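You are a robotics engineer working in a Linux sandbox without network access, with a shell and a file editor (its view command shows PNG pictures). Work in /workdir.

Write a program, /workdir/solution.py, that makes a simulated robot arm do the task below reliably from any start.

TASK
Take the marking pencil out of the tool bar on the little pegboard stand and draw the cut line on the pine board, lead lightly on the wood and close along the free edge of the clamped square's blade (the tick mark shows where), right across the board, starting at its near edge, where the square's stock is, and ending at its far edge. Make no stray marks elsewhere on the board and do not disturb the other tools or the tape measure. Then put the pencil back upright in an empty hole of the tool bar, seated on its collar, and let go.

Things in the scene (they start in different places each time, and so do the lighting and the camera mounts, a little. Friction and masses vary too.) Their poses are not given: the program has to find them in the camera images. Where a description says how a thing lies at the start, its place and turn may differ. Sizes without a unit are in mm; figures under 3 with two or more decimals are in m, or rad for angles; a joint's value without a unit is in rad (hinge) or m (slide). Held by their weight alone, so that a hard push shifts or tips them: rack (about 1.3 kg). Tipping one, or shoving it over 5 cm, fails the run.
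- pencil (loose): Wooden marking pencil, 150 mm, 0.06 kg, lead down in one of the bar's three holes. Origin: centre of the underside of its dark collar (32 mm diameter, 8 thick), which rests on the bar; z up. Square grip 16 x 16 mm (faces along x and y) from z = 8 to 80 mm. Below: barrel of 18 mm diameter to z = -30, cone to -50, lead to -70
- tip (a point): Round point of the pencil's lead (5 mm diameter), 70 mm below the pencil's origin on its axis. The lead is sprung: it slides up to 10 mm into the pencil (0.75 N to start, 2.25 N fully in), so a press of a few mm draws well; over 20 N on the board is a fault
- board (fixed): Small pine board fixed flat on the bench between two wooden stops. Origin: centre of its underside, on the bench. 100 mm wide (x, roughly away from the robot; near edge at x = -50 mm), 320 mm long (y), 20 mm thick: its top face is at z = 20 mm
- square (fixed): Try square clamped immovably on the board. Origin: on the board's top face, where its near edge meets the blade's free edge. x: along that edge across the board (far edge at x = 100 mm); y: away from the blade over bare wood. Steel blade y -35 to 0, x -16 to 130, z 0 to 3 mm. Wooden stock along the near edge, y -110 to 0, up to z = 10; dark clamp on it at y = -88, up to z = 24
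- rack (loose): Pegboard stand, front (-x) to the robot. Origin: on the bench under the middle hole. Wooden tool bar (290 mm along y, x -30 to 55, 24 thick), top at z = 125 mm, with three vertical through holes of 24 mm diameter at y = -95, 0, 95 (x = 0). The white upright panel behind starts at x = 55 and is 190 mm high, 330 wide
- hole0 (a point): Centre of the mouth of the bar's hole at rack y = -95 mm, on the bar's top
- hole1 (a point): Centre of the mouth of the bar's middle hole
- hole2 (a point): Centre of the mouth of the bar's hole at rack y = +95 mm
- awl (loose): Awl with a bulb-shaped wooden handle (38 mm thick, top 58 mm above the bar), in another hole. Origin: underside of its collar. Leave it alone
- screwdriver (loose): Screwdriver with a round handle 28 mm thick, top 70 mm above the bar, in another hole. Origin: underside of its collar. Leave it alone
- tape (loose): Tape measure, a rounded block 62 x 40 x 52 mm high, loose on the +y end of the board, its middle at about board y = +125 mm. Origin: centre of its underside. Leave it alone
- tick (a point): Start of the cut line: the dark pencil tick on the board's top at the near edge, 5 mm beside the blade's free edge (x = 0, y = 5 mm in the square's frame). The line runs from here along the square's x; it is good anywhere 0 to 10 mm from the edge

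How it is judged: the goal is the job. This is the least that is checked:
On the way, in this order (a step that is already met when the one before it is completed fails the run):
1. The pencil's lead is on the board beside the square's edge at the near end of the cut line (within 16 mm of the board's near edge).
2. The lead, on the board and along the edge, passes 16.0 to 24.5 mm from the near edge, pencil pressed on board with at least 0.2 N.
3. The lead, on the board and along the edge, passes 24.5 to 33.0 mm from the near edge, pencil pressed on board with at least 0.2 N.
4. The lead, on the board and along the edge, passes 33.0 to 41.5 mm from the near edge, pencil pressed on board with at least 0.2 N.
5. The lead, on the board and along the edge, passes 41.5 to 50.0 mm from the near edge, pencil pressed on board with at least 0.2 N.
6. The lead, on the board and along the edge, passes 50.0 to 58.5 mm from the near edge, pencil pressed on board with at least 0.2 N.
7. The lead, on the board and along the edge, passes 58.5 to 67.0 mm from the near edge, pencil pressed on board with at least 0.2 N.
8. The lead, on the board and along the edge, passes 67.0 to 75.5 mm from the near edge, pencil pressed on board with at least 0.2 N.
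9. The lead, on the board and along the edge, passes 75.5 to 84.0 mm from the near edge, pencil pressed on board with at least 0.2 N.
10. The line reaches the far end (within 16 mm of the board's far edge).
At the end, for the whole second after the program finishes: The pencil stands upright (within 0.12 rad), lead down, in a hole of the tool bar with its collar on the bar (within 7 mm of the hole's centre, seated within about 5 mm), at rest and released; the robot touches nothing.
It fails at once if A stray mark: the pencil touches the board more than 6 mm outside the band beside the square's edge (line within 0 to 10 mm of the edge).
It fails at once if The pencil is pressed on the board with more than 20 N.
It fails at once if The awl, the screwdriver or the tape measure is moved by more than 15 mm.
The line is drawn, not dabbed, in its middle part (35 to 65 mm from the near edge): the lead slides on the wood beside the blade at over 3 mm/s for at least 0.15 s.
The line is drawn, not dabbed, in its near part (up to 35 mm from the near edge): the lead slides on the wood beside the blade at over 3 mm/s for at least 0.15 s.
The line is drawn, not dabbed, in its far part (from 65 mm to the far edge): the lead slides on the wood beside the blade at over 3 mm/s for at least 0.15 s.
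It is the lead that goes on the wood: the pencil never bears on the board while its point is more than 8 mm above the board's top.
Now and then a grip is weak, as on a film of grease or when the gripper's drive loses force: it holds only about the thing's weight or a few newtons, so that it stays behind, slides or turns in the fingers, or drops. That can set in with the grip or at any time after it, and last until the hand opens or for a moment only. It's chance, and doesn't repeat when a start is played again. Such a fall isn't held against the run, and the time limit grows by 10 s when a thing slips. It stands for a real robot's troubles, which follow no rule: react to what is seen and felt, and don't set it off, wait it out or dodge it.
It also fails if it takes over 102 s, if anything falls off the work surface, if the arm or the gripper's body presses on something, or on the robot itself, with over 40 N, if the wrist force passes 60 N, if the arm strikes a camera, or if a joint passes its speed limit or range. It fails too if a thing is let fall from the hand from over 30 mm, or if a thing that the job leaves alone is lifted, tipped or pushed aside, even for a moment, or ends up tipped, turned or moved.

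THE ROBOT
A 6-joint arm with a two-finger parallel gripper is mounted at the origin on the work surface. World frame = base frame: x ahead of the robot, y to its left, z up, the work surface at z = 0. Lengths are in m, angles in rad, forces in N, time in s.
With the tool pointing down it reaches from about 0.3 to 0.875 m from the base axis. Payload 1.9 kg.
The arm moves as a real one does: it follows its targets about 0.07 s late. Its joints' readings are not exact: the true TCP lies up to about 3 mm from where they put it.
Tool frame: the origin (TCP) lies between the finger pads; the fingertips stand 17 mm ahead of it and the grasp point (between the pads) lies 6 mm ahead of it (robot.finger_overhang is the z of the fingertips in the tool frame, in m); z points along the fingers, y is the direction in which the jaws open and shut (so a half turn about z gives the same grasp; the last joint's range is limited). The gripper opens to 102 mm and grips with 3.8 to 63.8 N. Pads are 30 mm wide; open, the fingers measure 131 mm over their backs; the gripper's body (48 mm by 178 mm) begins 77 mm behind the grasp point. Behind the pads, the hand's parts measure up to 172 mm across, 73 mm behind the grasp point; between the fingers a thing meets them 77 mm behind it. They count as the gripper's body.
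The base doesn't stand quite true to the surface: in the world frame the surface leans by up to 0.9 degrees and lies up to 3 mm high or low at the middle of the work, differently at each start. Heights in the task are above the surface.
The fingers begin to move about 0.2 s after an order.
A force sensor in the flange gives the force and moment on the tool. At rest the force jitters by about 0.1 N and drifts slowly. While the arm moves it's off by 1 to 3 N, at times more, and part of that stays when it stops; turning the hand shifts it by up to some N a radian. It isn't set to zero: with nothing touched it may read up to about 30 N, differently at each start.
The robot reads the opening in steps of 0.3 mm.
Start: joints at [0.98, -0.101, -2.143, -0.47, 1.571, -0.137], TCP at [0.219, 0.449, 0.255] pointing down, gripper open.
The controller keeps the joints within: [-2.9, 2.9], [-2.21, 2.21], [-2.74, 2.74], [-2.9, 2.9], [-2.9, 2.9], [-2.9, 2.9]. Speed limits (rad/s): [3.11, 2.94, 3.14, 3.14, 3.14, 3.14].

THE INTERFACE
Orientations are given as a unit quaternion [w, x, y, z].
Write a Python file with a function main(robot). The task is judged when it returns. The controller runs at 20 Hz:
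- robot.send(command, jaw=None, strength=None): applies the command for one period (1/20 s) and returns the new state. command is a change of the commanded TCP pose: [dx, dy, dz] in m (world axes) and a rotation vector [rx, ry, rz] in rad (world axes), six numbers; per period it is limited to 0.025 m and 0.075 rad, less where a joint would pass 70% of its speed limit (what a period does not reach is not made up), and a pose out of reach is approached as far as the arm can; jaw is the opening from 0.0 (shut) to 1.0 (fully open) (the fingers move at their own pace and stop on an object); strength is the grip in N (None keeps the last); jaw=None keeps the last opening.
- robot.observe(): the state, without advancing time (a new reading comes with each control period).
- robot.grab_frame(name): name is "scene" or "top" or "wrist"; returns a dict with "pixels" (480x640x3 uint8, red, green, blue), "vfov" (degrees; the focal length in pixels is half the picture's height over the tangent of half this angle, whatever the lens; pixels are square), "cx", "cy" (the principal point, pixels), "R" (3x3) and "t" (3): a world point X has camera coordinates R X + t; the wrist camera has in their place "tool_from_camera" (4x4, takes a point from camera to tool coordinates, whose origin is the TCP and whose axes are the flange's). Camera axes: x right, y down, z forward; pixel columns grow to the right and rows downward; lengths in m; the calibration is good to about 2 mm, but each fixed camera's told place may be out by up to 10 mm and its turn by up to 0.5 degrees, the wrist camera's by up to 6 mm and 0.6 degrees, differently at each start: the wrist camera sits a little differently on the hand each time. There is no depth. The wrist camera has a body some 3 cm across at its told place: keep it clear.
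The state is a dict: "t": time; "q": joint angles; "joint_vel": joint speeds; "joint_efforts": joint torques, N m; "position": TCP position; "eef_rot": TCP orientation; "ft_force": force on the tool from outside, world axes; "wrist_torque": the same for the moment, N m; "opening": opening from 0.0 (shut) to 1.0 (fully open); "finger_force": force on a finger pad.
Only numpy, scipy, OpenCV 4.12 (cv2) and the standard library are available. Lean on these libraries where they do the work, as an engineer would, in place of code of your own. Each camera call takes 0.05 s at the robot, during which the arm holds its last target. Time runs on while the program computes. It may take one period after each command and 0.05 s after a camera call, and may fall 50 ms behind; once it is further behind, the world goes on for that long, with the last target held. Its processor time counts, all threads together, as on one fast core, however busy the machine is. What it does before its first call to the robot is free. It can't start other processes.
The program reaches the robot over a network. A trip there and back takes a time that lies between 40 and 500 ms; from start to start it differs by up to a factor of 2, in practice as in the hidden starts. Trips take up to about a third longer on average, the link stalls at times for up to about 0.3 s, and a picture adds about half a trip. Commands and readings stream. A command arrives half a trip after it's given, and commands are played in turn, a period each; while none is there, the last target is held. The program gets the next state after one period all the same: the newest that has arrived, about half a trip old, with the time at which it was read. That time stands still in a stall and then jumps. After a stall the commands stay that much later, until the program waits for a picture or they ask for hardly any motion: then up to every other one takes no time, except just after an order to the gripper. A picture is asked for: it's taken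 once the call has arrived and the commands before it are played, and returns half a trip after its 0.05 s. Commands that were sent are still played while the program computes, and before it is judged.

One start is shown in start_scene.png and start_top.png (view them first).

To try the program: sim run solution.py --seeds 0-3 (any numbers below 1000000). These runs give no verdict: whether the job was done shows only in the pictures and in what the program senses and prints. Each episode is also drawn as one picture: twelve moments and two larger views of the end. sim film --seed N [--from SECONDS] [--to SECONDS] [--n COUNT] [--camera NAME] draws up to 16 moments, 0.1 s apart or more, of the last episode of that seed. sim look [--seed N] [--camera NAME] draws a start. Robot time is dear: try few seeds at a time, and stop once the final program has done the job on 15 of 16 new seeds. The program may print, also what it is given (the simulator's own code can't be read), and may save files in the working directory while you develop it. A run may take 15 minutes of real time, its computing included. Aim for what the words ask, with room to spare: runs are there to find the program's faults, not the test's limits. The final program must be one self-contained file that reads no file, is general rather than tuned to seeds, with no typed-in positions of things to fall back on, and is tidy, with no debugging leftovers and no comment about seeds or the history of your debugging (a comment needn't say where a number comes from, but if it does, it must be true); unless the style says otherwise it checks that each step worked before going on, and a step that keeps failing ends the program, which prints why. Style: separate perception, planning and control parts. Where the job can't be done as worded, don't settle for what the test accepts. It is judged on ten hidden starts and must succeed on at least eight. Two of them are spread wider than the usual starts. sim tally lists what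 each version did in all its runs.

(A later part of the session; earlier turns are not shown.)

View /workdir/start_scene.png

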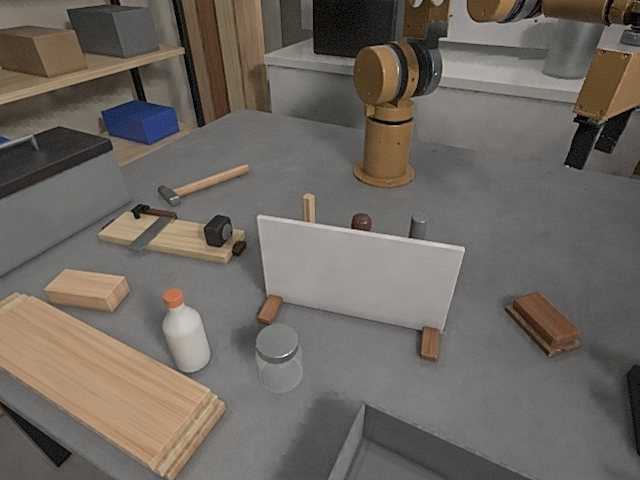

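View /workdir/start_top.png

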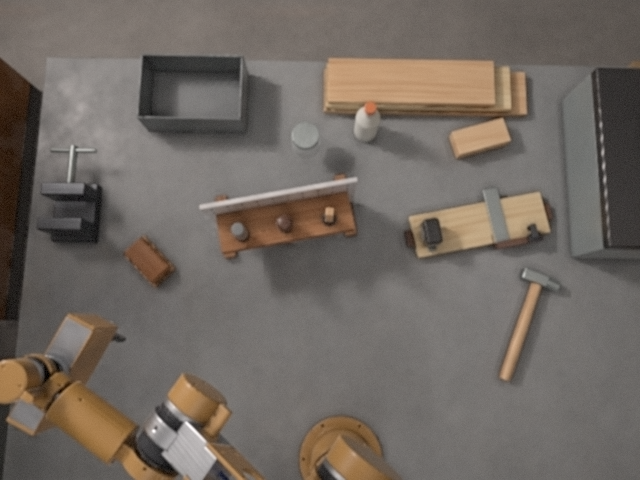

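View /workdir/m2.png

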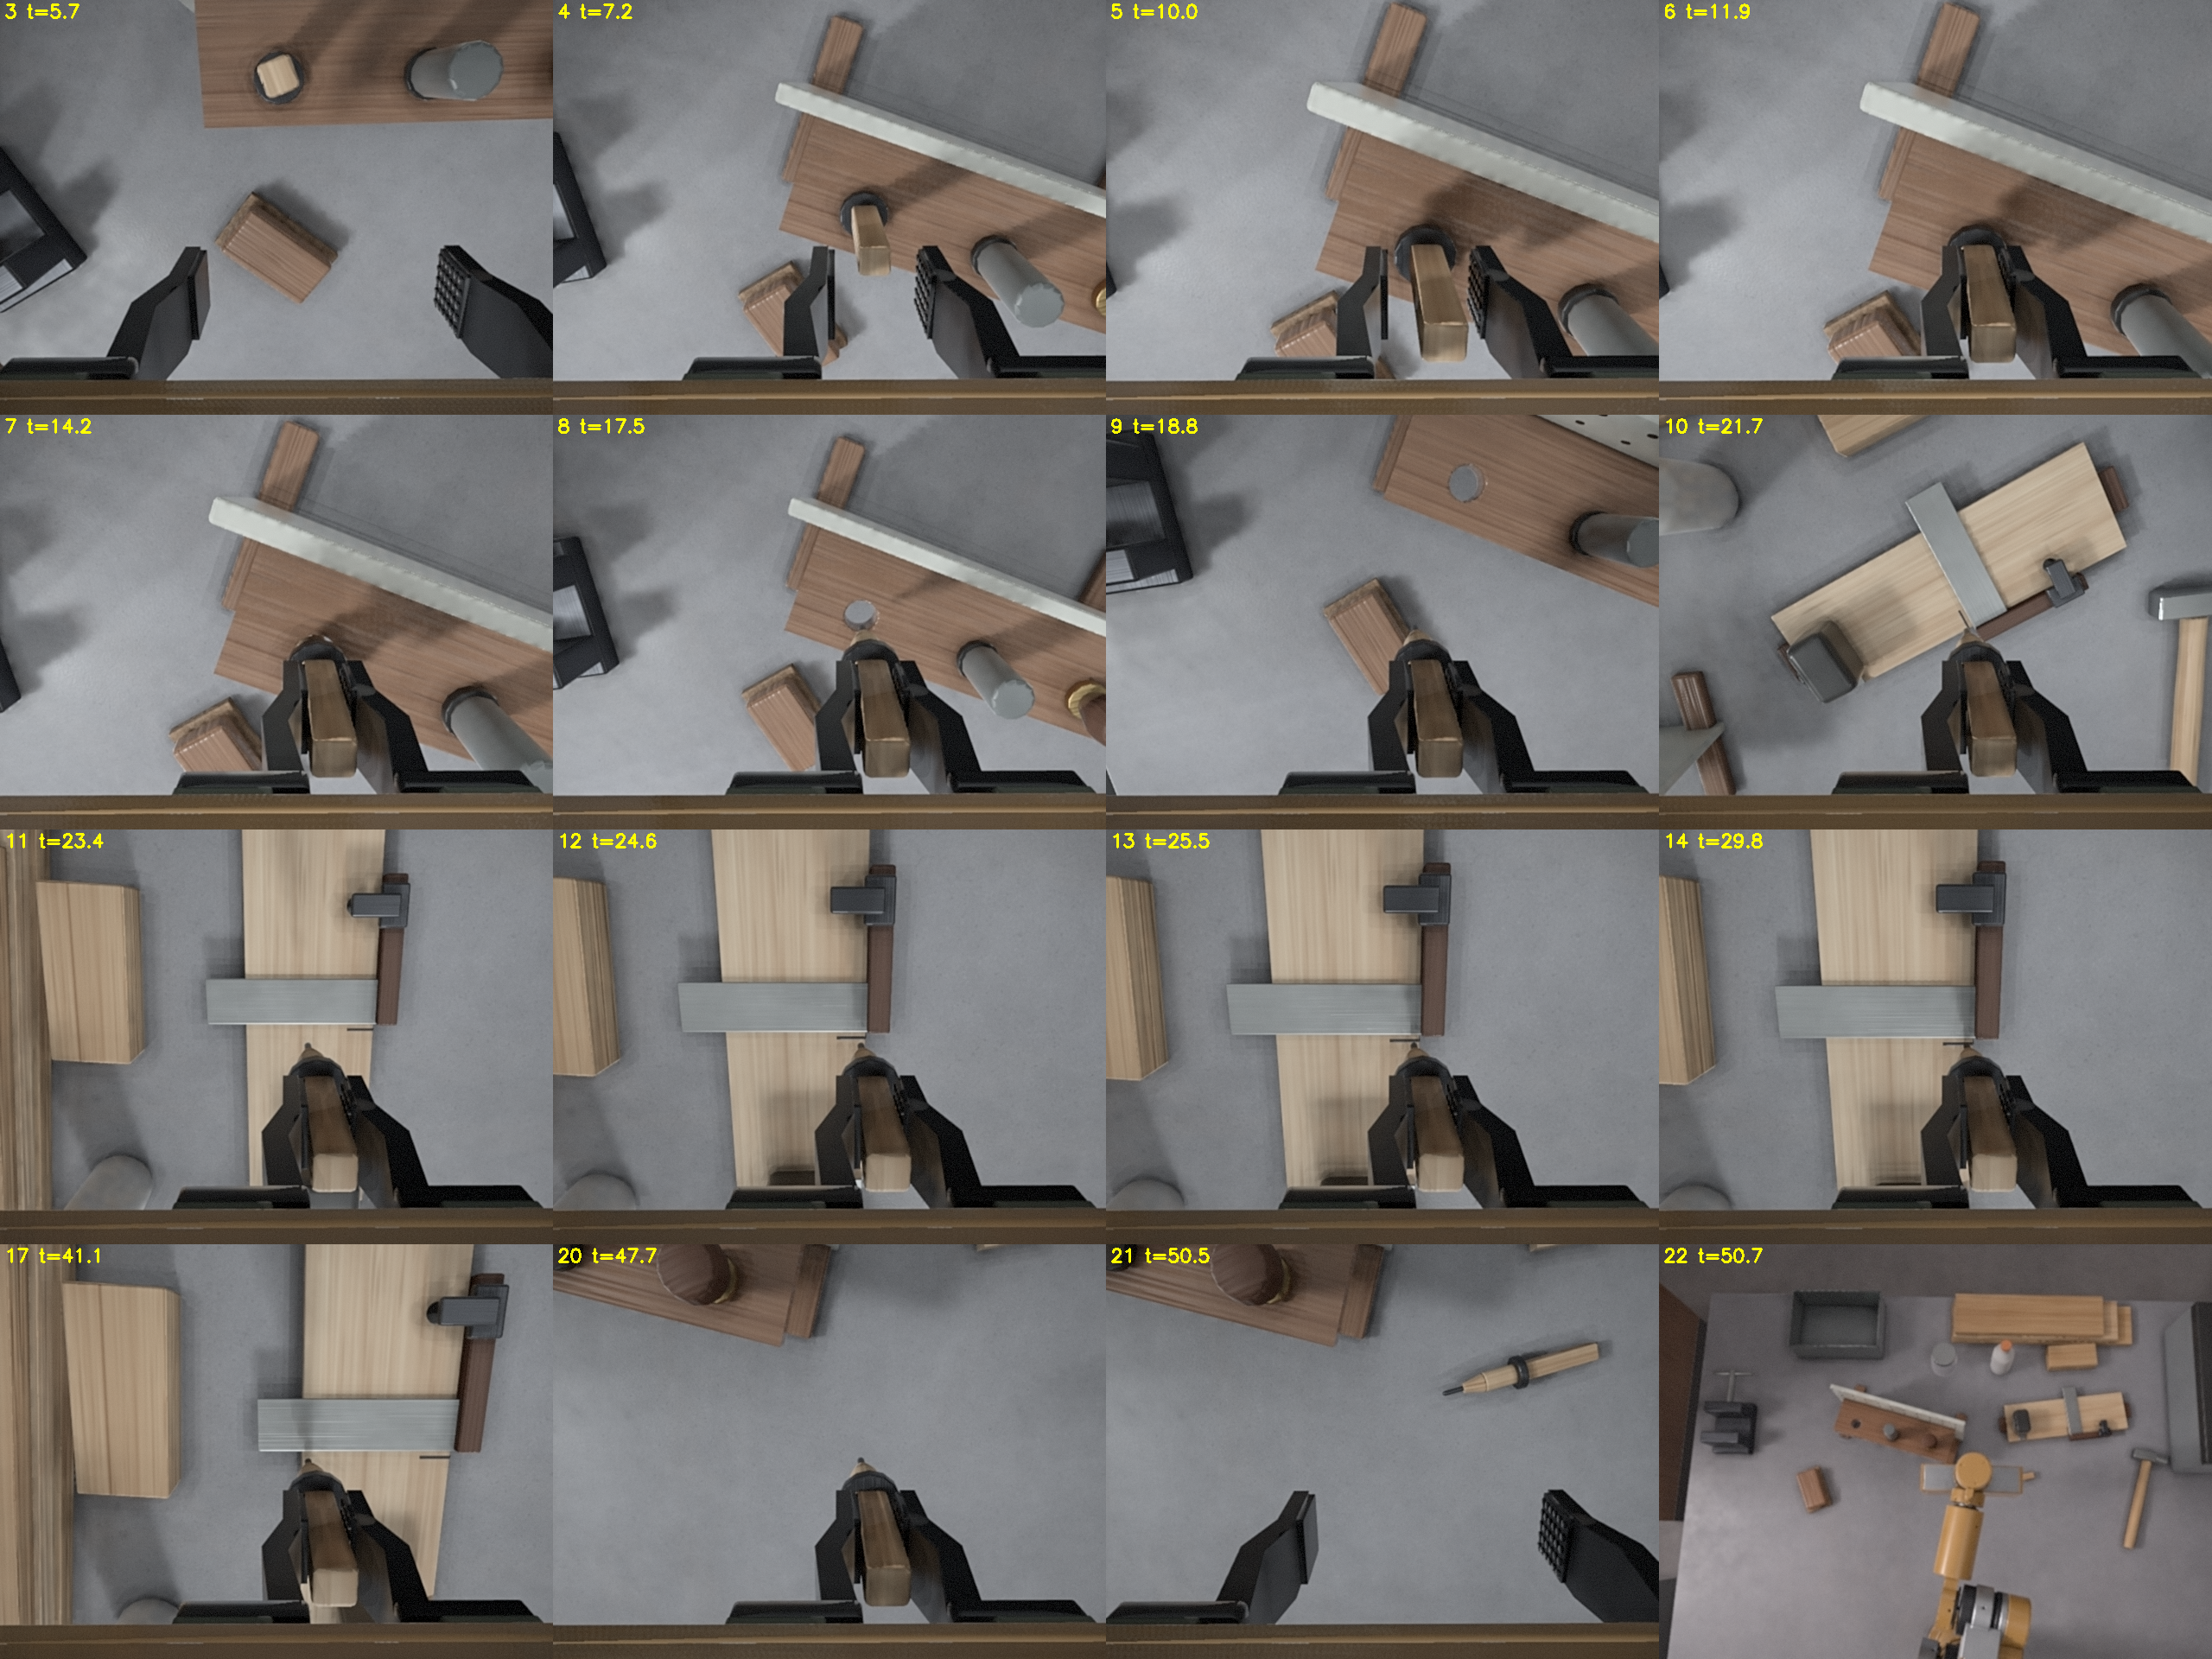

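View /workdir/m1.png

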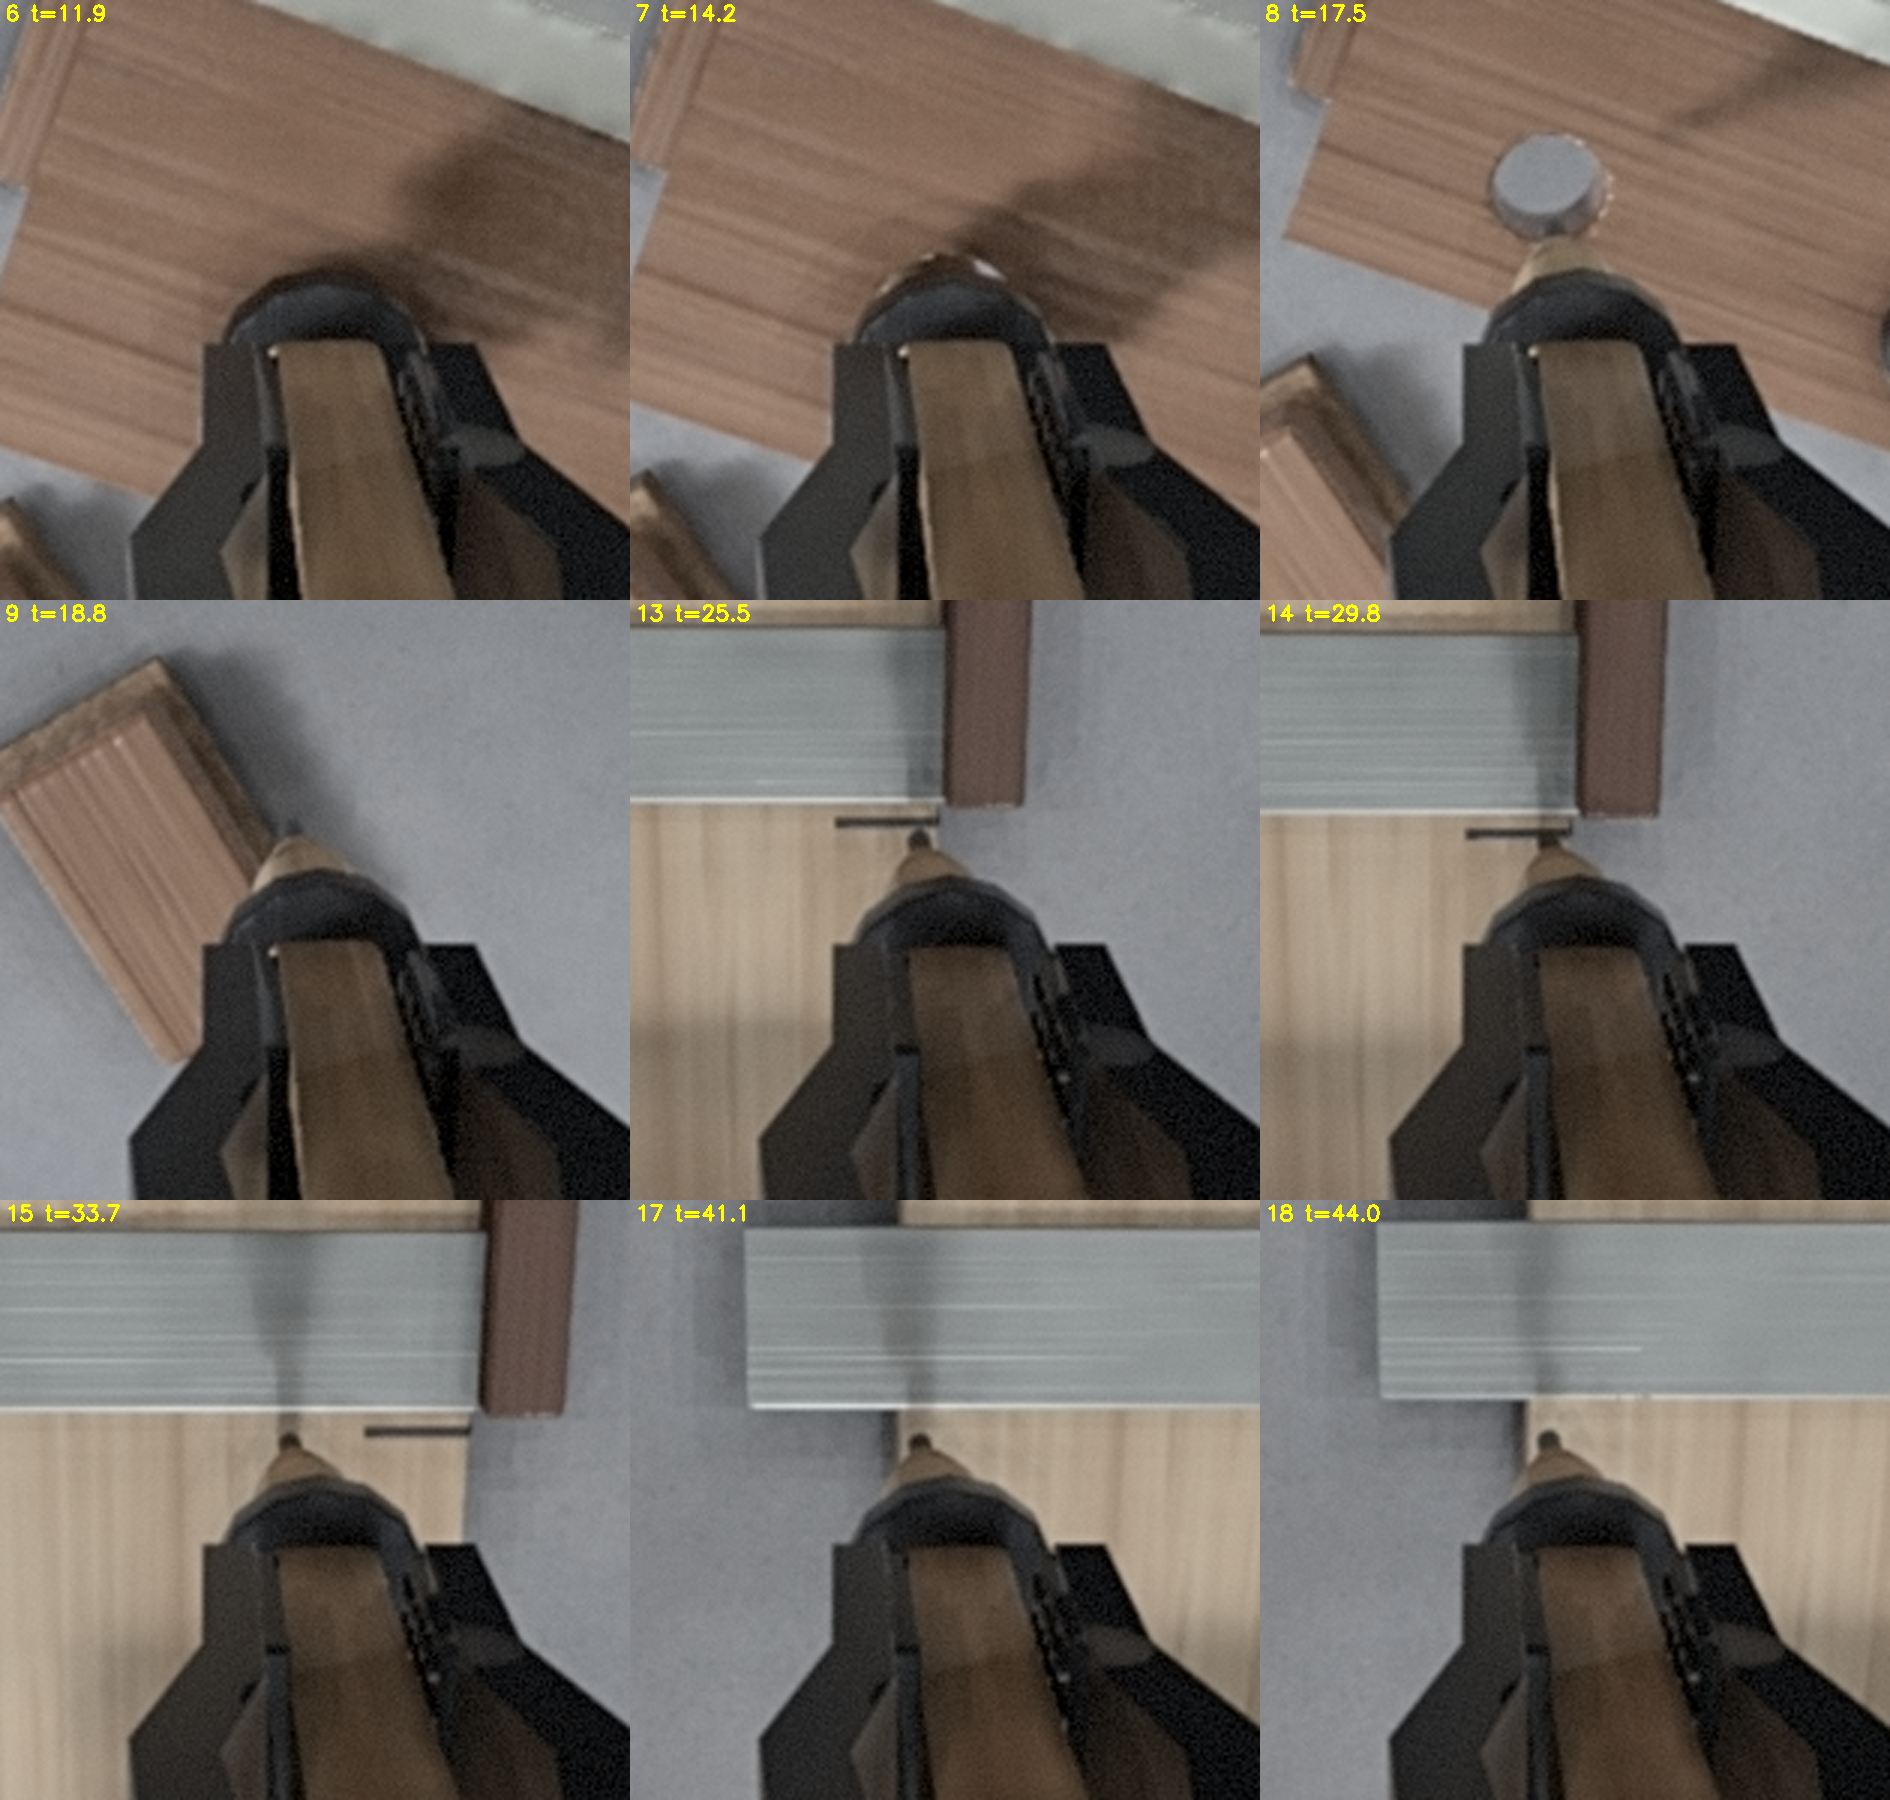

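```bash
cd /workdir; cat > t2.py <<'E'
exec(open('head.py').read())
import pickle,glob,time
np.set_printoptions(suppress=True,linewidth=170,precision=2)
fr,log=pickle.load(open('data/r_13400418148.pkl','rb')); P=[Picture(f[1],f[2]) for f in fr]
g,c,held=pickle.load(open(glob.glob('data/S_*')[0],'rb'))
S=Survey(); S.guess=g; S.correction=c
for n,ids in (('rack',(1,2,3,9)),('square',(10,11,12,13,15,16,17,18,19))):
  for i in ids:
    hid=P[i].silhouette(S.camera_from_tool(P[i])@held,np.vstack([GRIP,COLLAR,TIP]),5) if i>5 else None
    print(n,i,round(S.add(n,P[i],hid),2),S[n][:3,3]*1e3,rotvec_of(S[n])*1e3,S.correction['mount']*1e3)
keys=list(S.sightings); names=['mount','rack','square']; sp=np.concatenate([S.SPREAD[n] for n in names])
def res(x):
    S.correction.update(zip(names,(x[:18]*sp).reshape(-1,6)))
    return np.concatenate([misfit(p,S.camera_from_world(p)@S[n],*S.sightings[n,p])+x[18]*S.sightings[n,p][0].weights[:,0] for n,p in keys]+[x[:18]])
x=least_squares(res,np.r_[np.concatenate([S.correction[n] for n in names])/sp,0],loss='cauchy',f_scale=.5).x; res(x)
print(x[18],[S[n][:3,3]*1e3 for n in names[1:]],S.correction['mount']*1e3,S['pencil'][:3,3]*1e3, rotvec_of(S['square'])*1e3)
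for n,p in keys:
    e=misfit(p,S.camera_from_world(p)@S[n],*S.sightings[n,p]); E=S.sightings[n,p][0]
    print(n,P.index(p),[np.median(e[k]).round(2).item() for k in ((E.weights[:,0]>0)&(E.points[:,0]<.05),(E.weights[:,0]>0)&(E.points[:,0]>.05),(E.weights[:,0]<0)&(E.points[:,1]>-.01),(E.weights[:,0]<0)&(E.points[:,1]<-.01)) if k.any()])
ims=[]
for i in (8,11,20):
    p=P[i]; T=S.camera_from_tool(p)@held; im=cv2.resize(fr[i][1]['pixels'][220:460,290:450,::-1],None,fx=4,fy=4,interpolation=cv2.INTER_CUBIC); im=(255*(im/255)**.7).astype(np.uint8)
    for c in (GRIP,COLLAR,rings((9,0),(9,-30),(3,-50)),rings((2.5,-50),(2.5,-67.5),(1.7,-69.3))):
        for u in p.project(T,outline(p,T,c,LIGHT,3).points): cv2.circle(im,tuple(np.int32((u-[290,220]+.5)*4)),1,(0,255,0))
    ims.append(im)
cv2.imwrite('m1.png',np.hstack(ims))
E
python3 t2.py
```

View /workdir/m1.png

```text
rack 1 1.0 [477.62 233.73   0.2 ] [  -0.     -0.06 -495.2 ] [-0.   -0.14  0.05  0.12 -0.03 -0.04]
rack 2 0.86 [480.46 235.49   2.02] [   5.77    5.26 -495.47] [ 1.21 -0.5   0.79  3.28  2.32  0.46]
rack 3 1.0 [480.61 235.38   1.9 ] [   4.48    0.03 -514.31] [ 1.23  1.19  1.21  7.7   0.23 18.99]
rack 9 0.76 [480.58 235.4    1.93] [   5.01    0.37 -514.67] [ 1.23  1.02  1.18  7.21  0.27 19.28]
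square 10 1.0 [ 551.   -270.77   16.36] [ -2.08   0.1  136.93] [ 1.26  1.01  1.18  7.19  0.19 19.26]
square 11 1.0 [ 551.95 -270.69   18.48] [ -3.44   4.54 136.94] [ 1.75  1.62  0.97  9.27 -1.32 19.2 ]
square 12 1.0 [ 552.04 -270.67   17.82] [  2.88   3.26 136.05] [ 2.04  2.12  0.85 10.93 -2.2  19.03]
square 13 1.0 [ 552.1  -270.63   17.57] [  3.86   1.14 135.76] [ 2.45  2.35  0.71 11.65 -3.44 18.84]
square 15 1.0 [ 552.2  -270.52   17.44] [  5.23   0.55 135.87] [ 3.46  2.58  0.34 12.19 -6.55 18.28]
square 16 0.99 [ 552.21 -270.43   17.4 ] [  6.5    0.76 136.25] [ 4.    2.48  0.19 11.67 -8.16 17.64]
square 17 0.98 [ 552.15 -270.4    17.36] [  4.55  -0.39 136.16] [ 3.98  2.27  0.25 10.92 -8.02 17.24]
square 18 0.98 [ 552.09 -270.38   17.38] [  2.98  -1.23 136.14] [ 4.03  2.18  0.26 10.59 -8.12 16.88]
square 19 1.0 [ 551.97 -270.41   17.34] [  3.44  -3.63 136.31] [ 4.33  1.82  0.26  9.2  -8.88 16.41]
0.07590888150020153 [array([482.52, 236.09,   2.62]), array([ 551.55, -270.87,   16.42])] [  5.39   1.13   0.54   8.27 -10.83  14.31] [527.57 318.08 128.1 ] [  5.14 -10.53 137.5 ]
rack 1 [-0.07]
rack 2 [-0.16, -0.06, 0.15]
rack 3 [-0.05]
rack 9 [0.13]
square 10 [0.03, 0.1, -0.33, -0.05]
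square 11 [0.16, -0.23, -0.11, 0.28]
square 12 [-0.09, 0.24, 0.1]
square 13 [-0.1, 0.23, 0.12]
square 15 [0.12, -0.12, 0.19, 0.01]
square 16 [0.06, -0.27, -0.09, 0.26]
square 17 [-0.06, 0.74, 0.22, 0.28]
square 18 [-0.06, 0.61, -0.18, 0.09]
square 19 [-0.11, -0.07, 0.34, -0.08]
```

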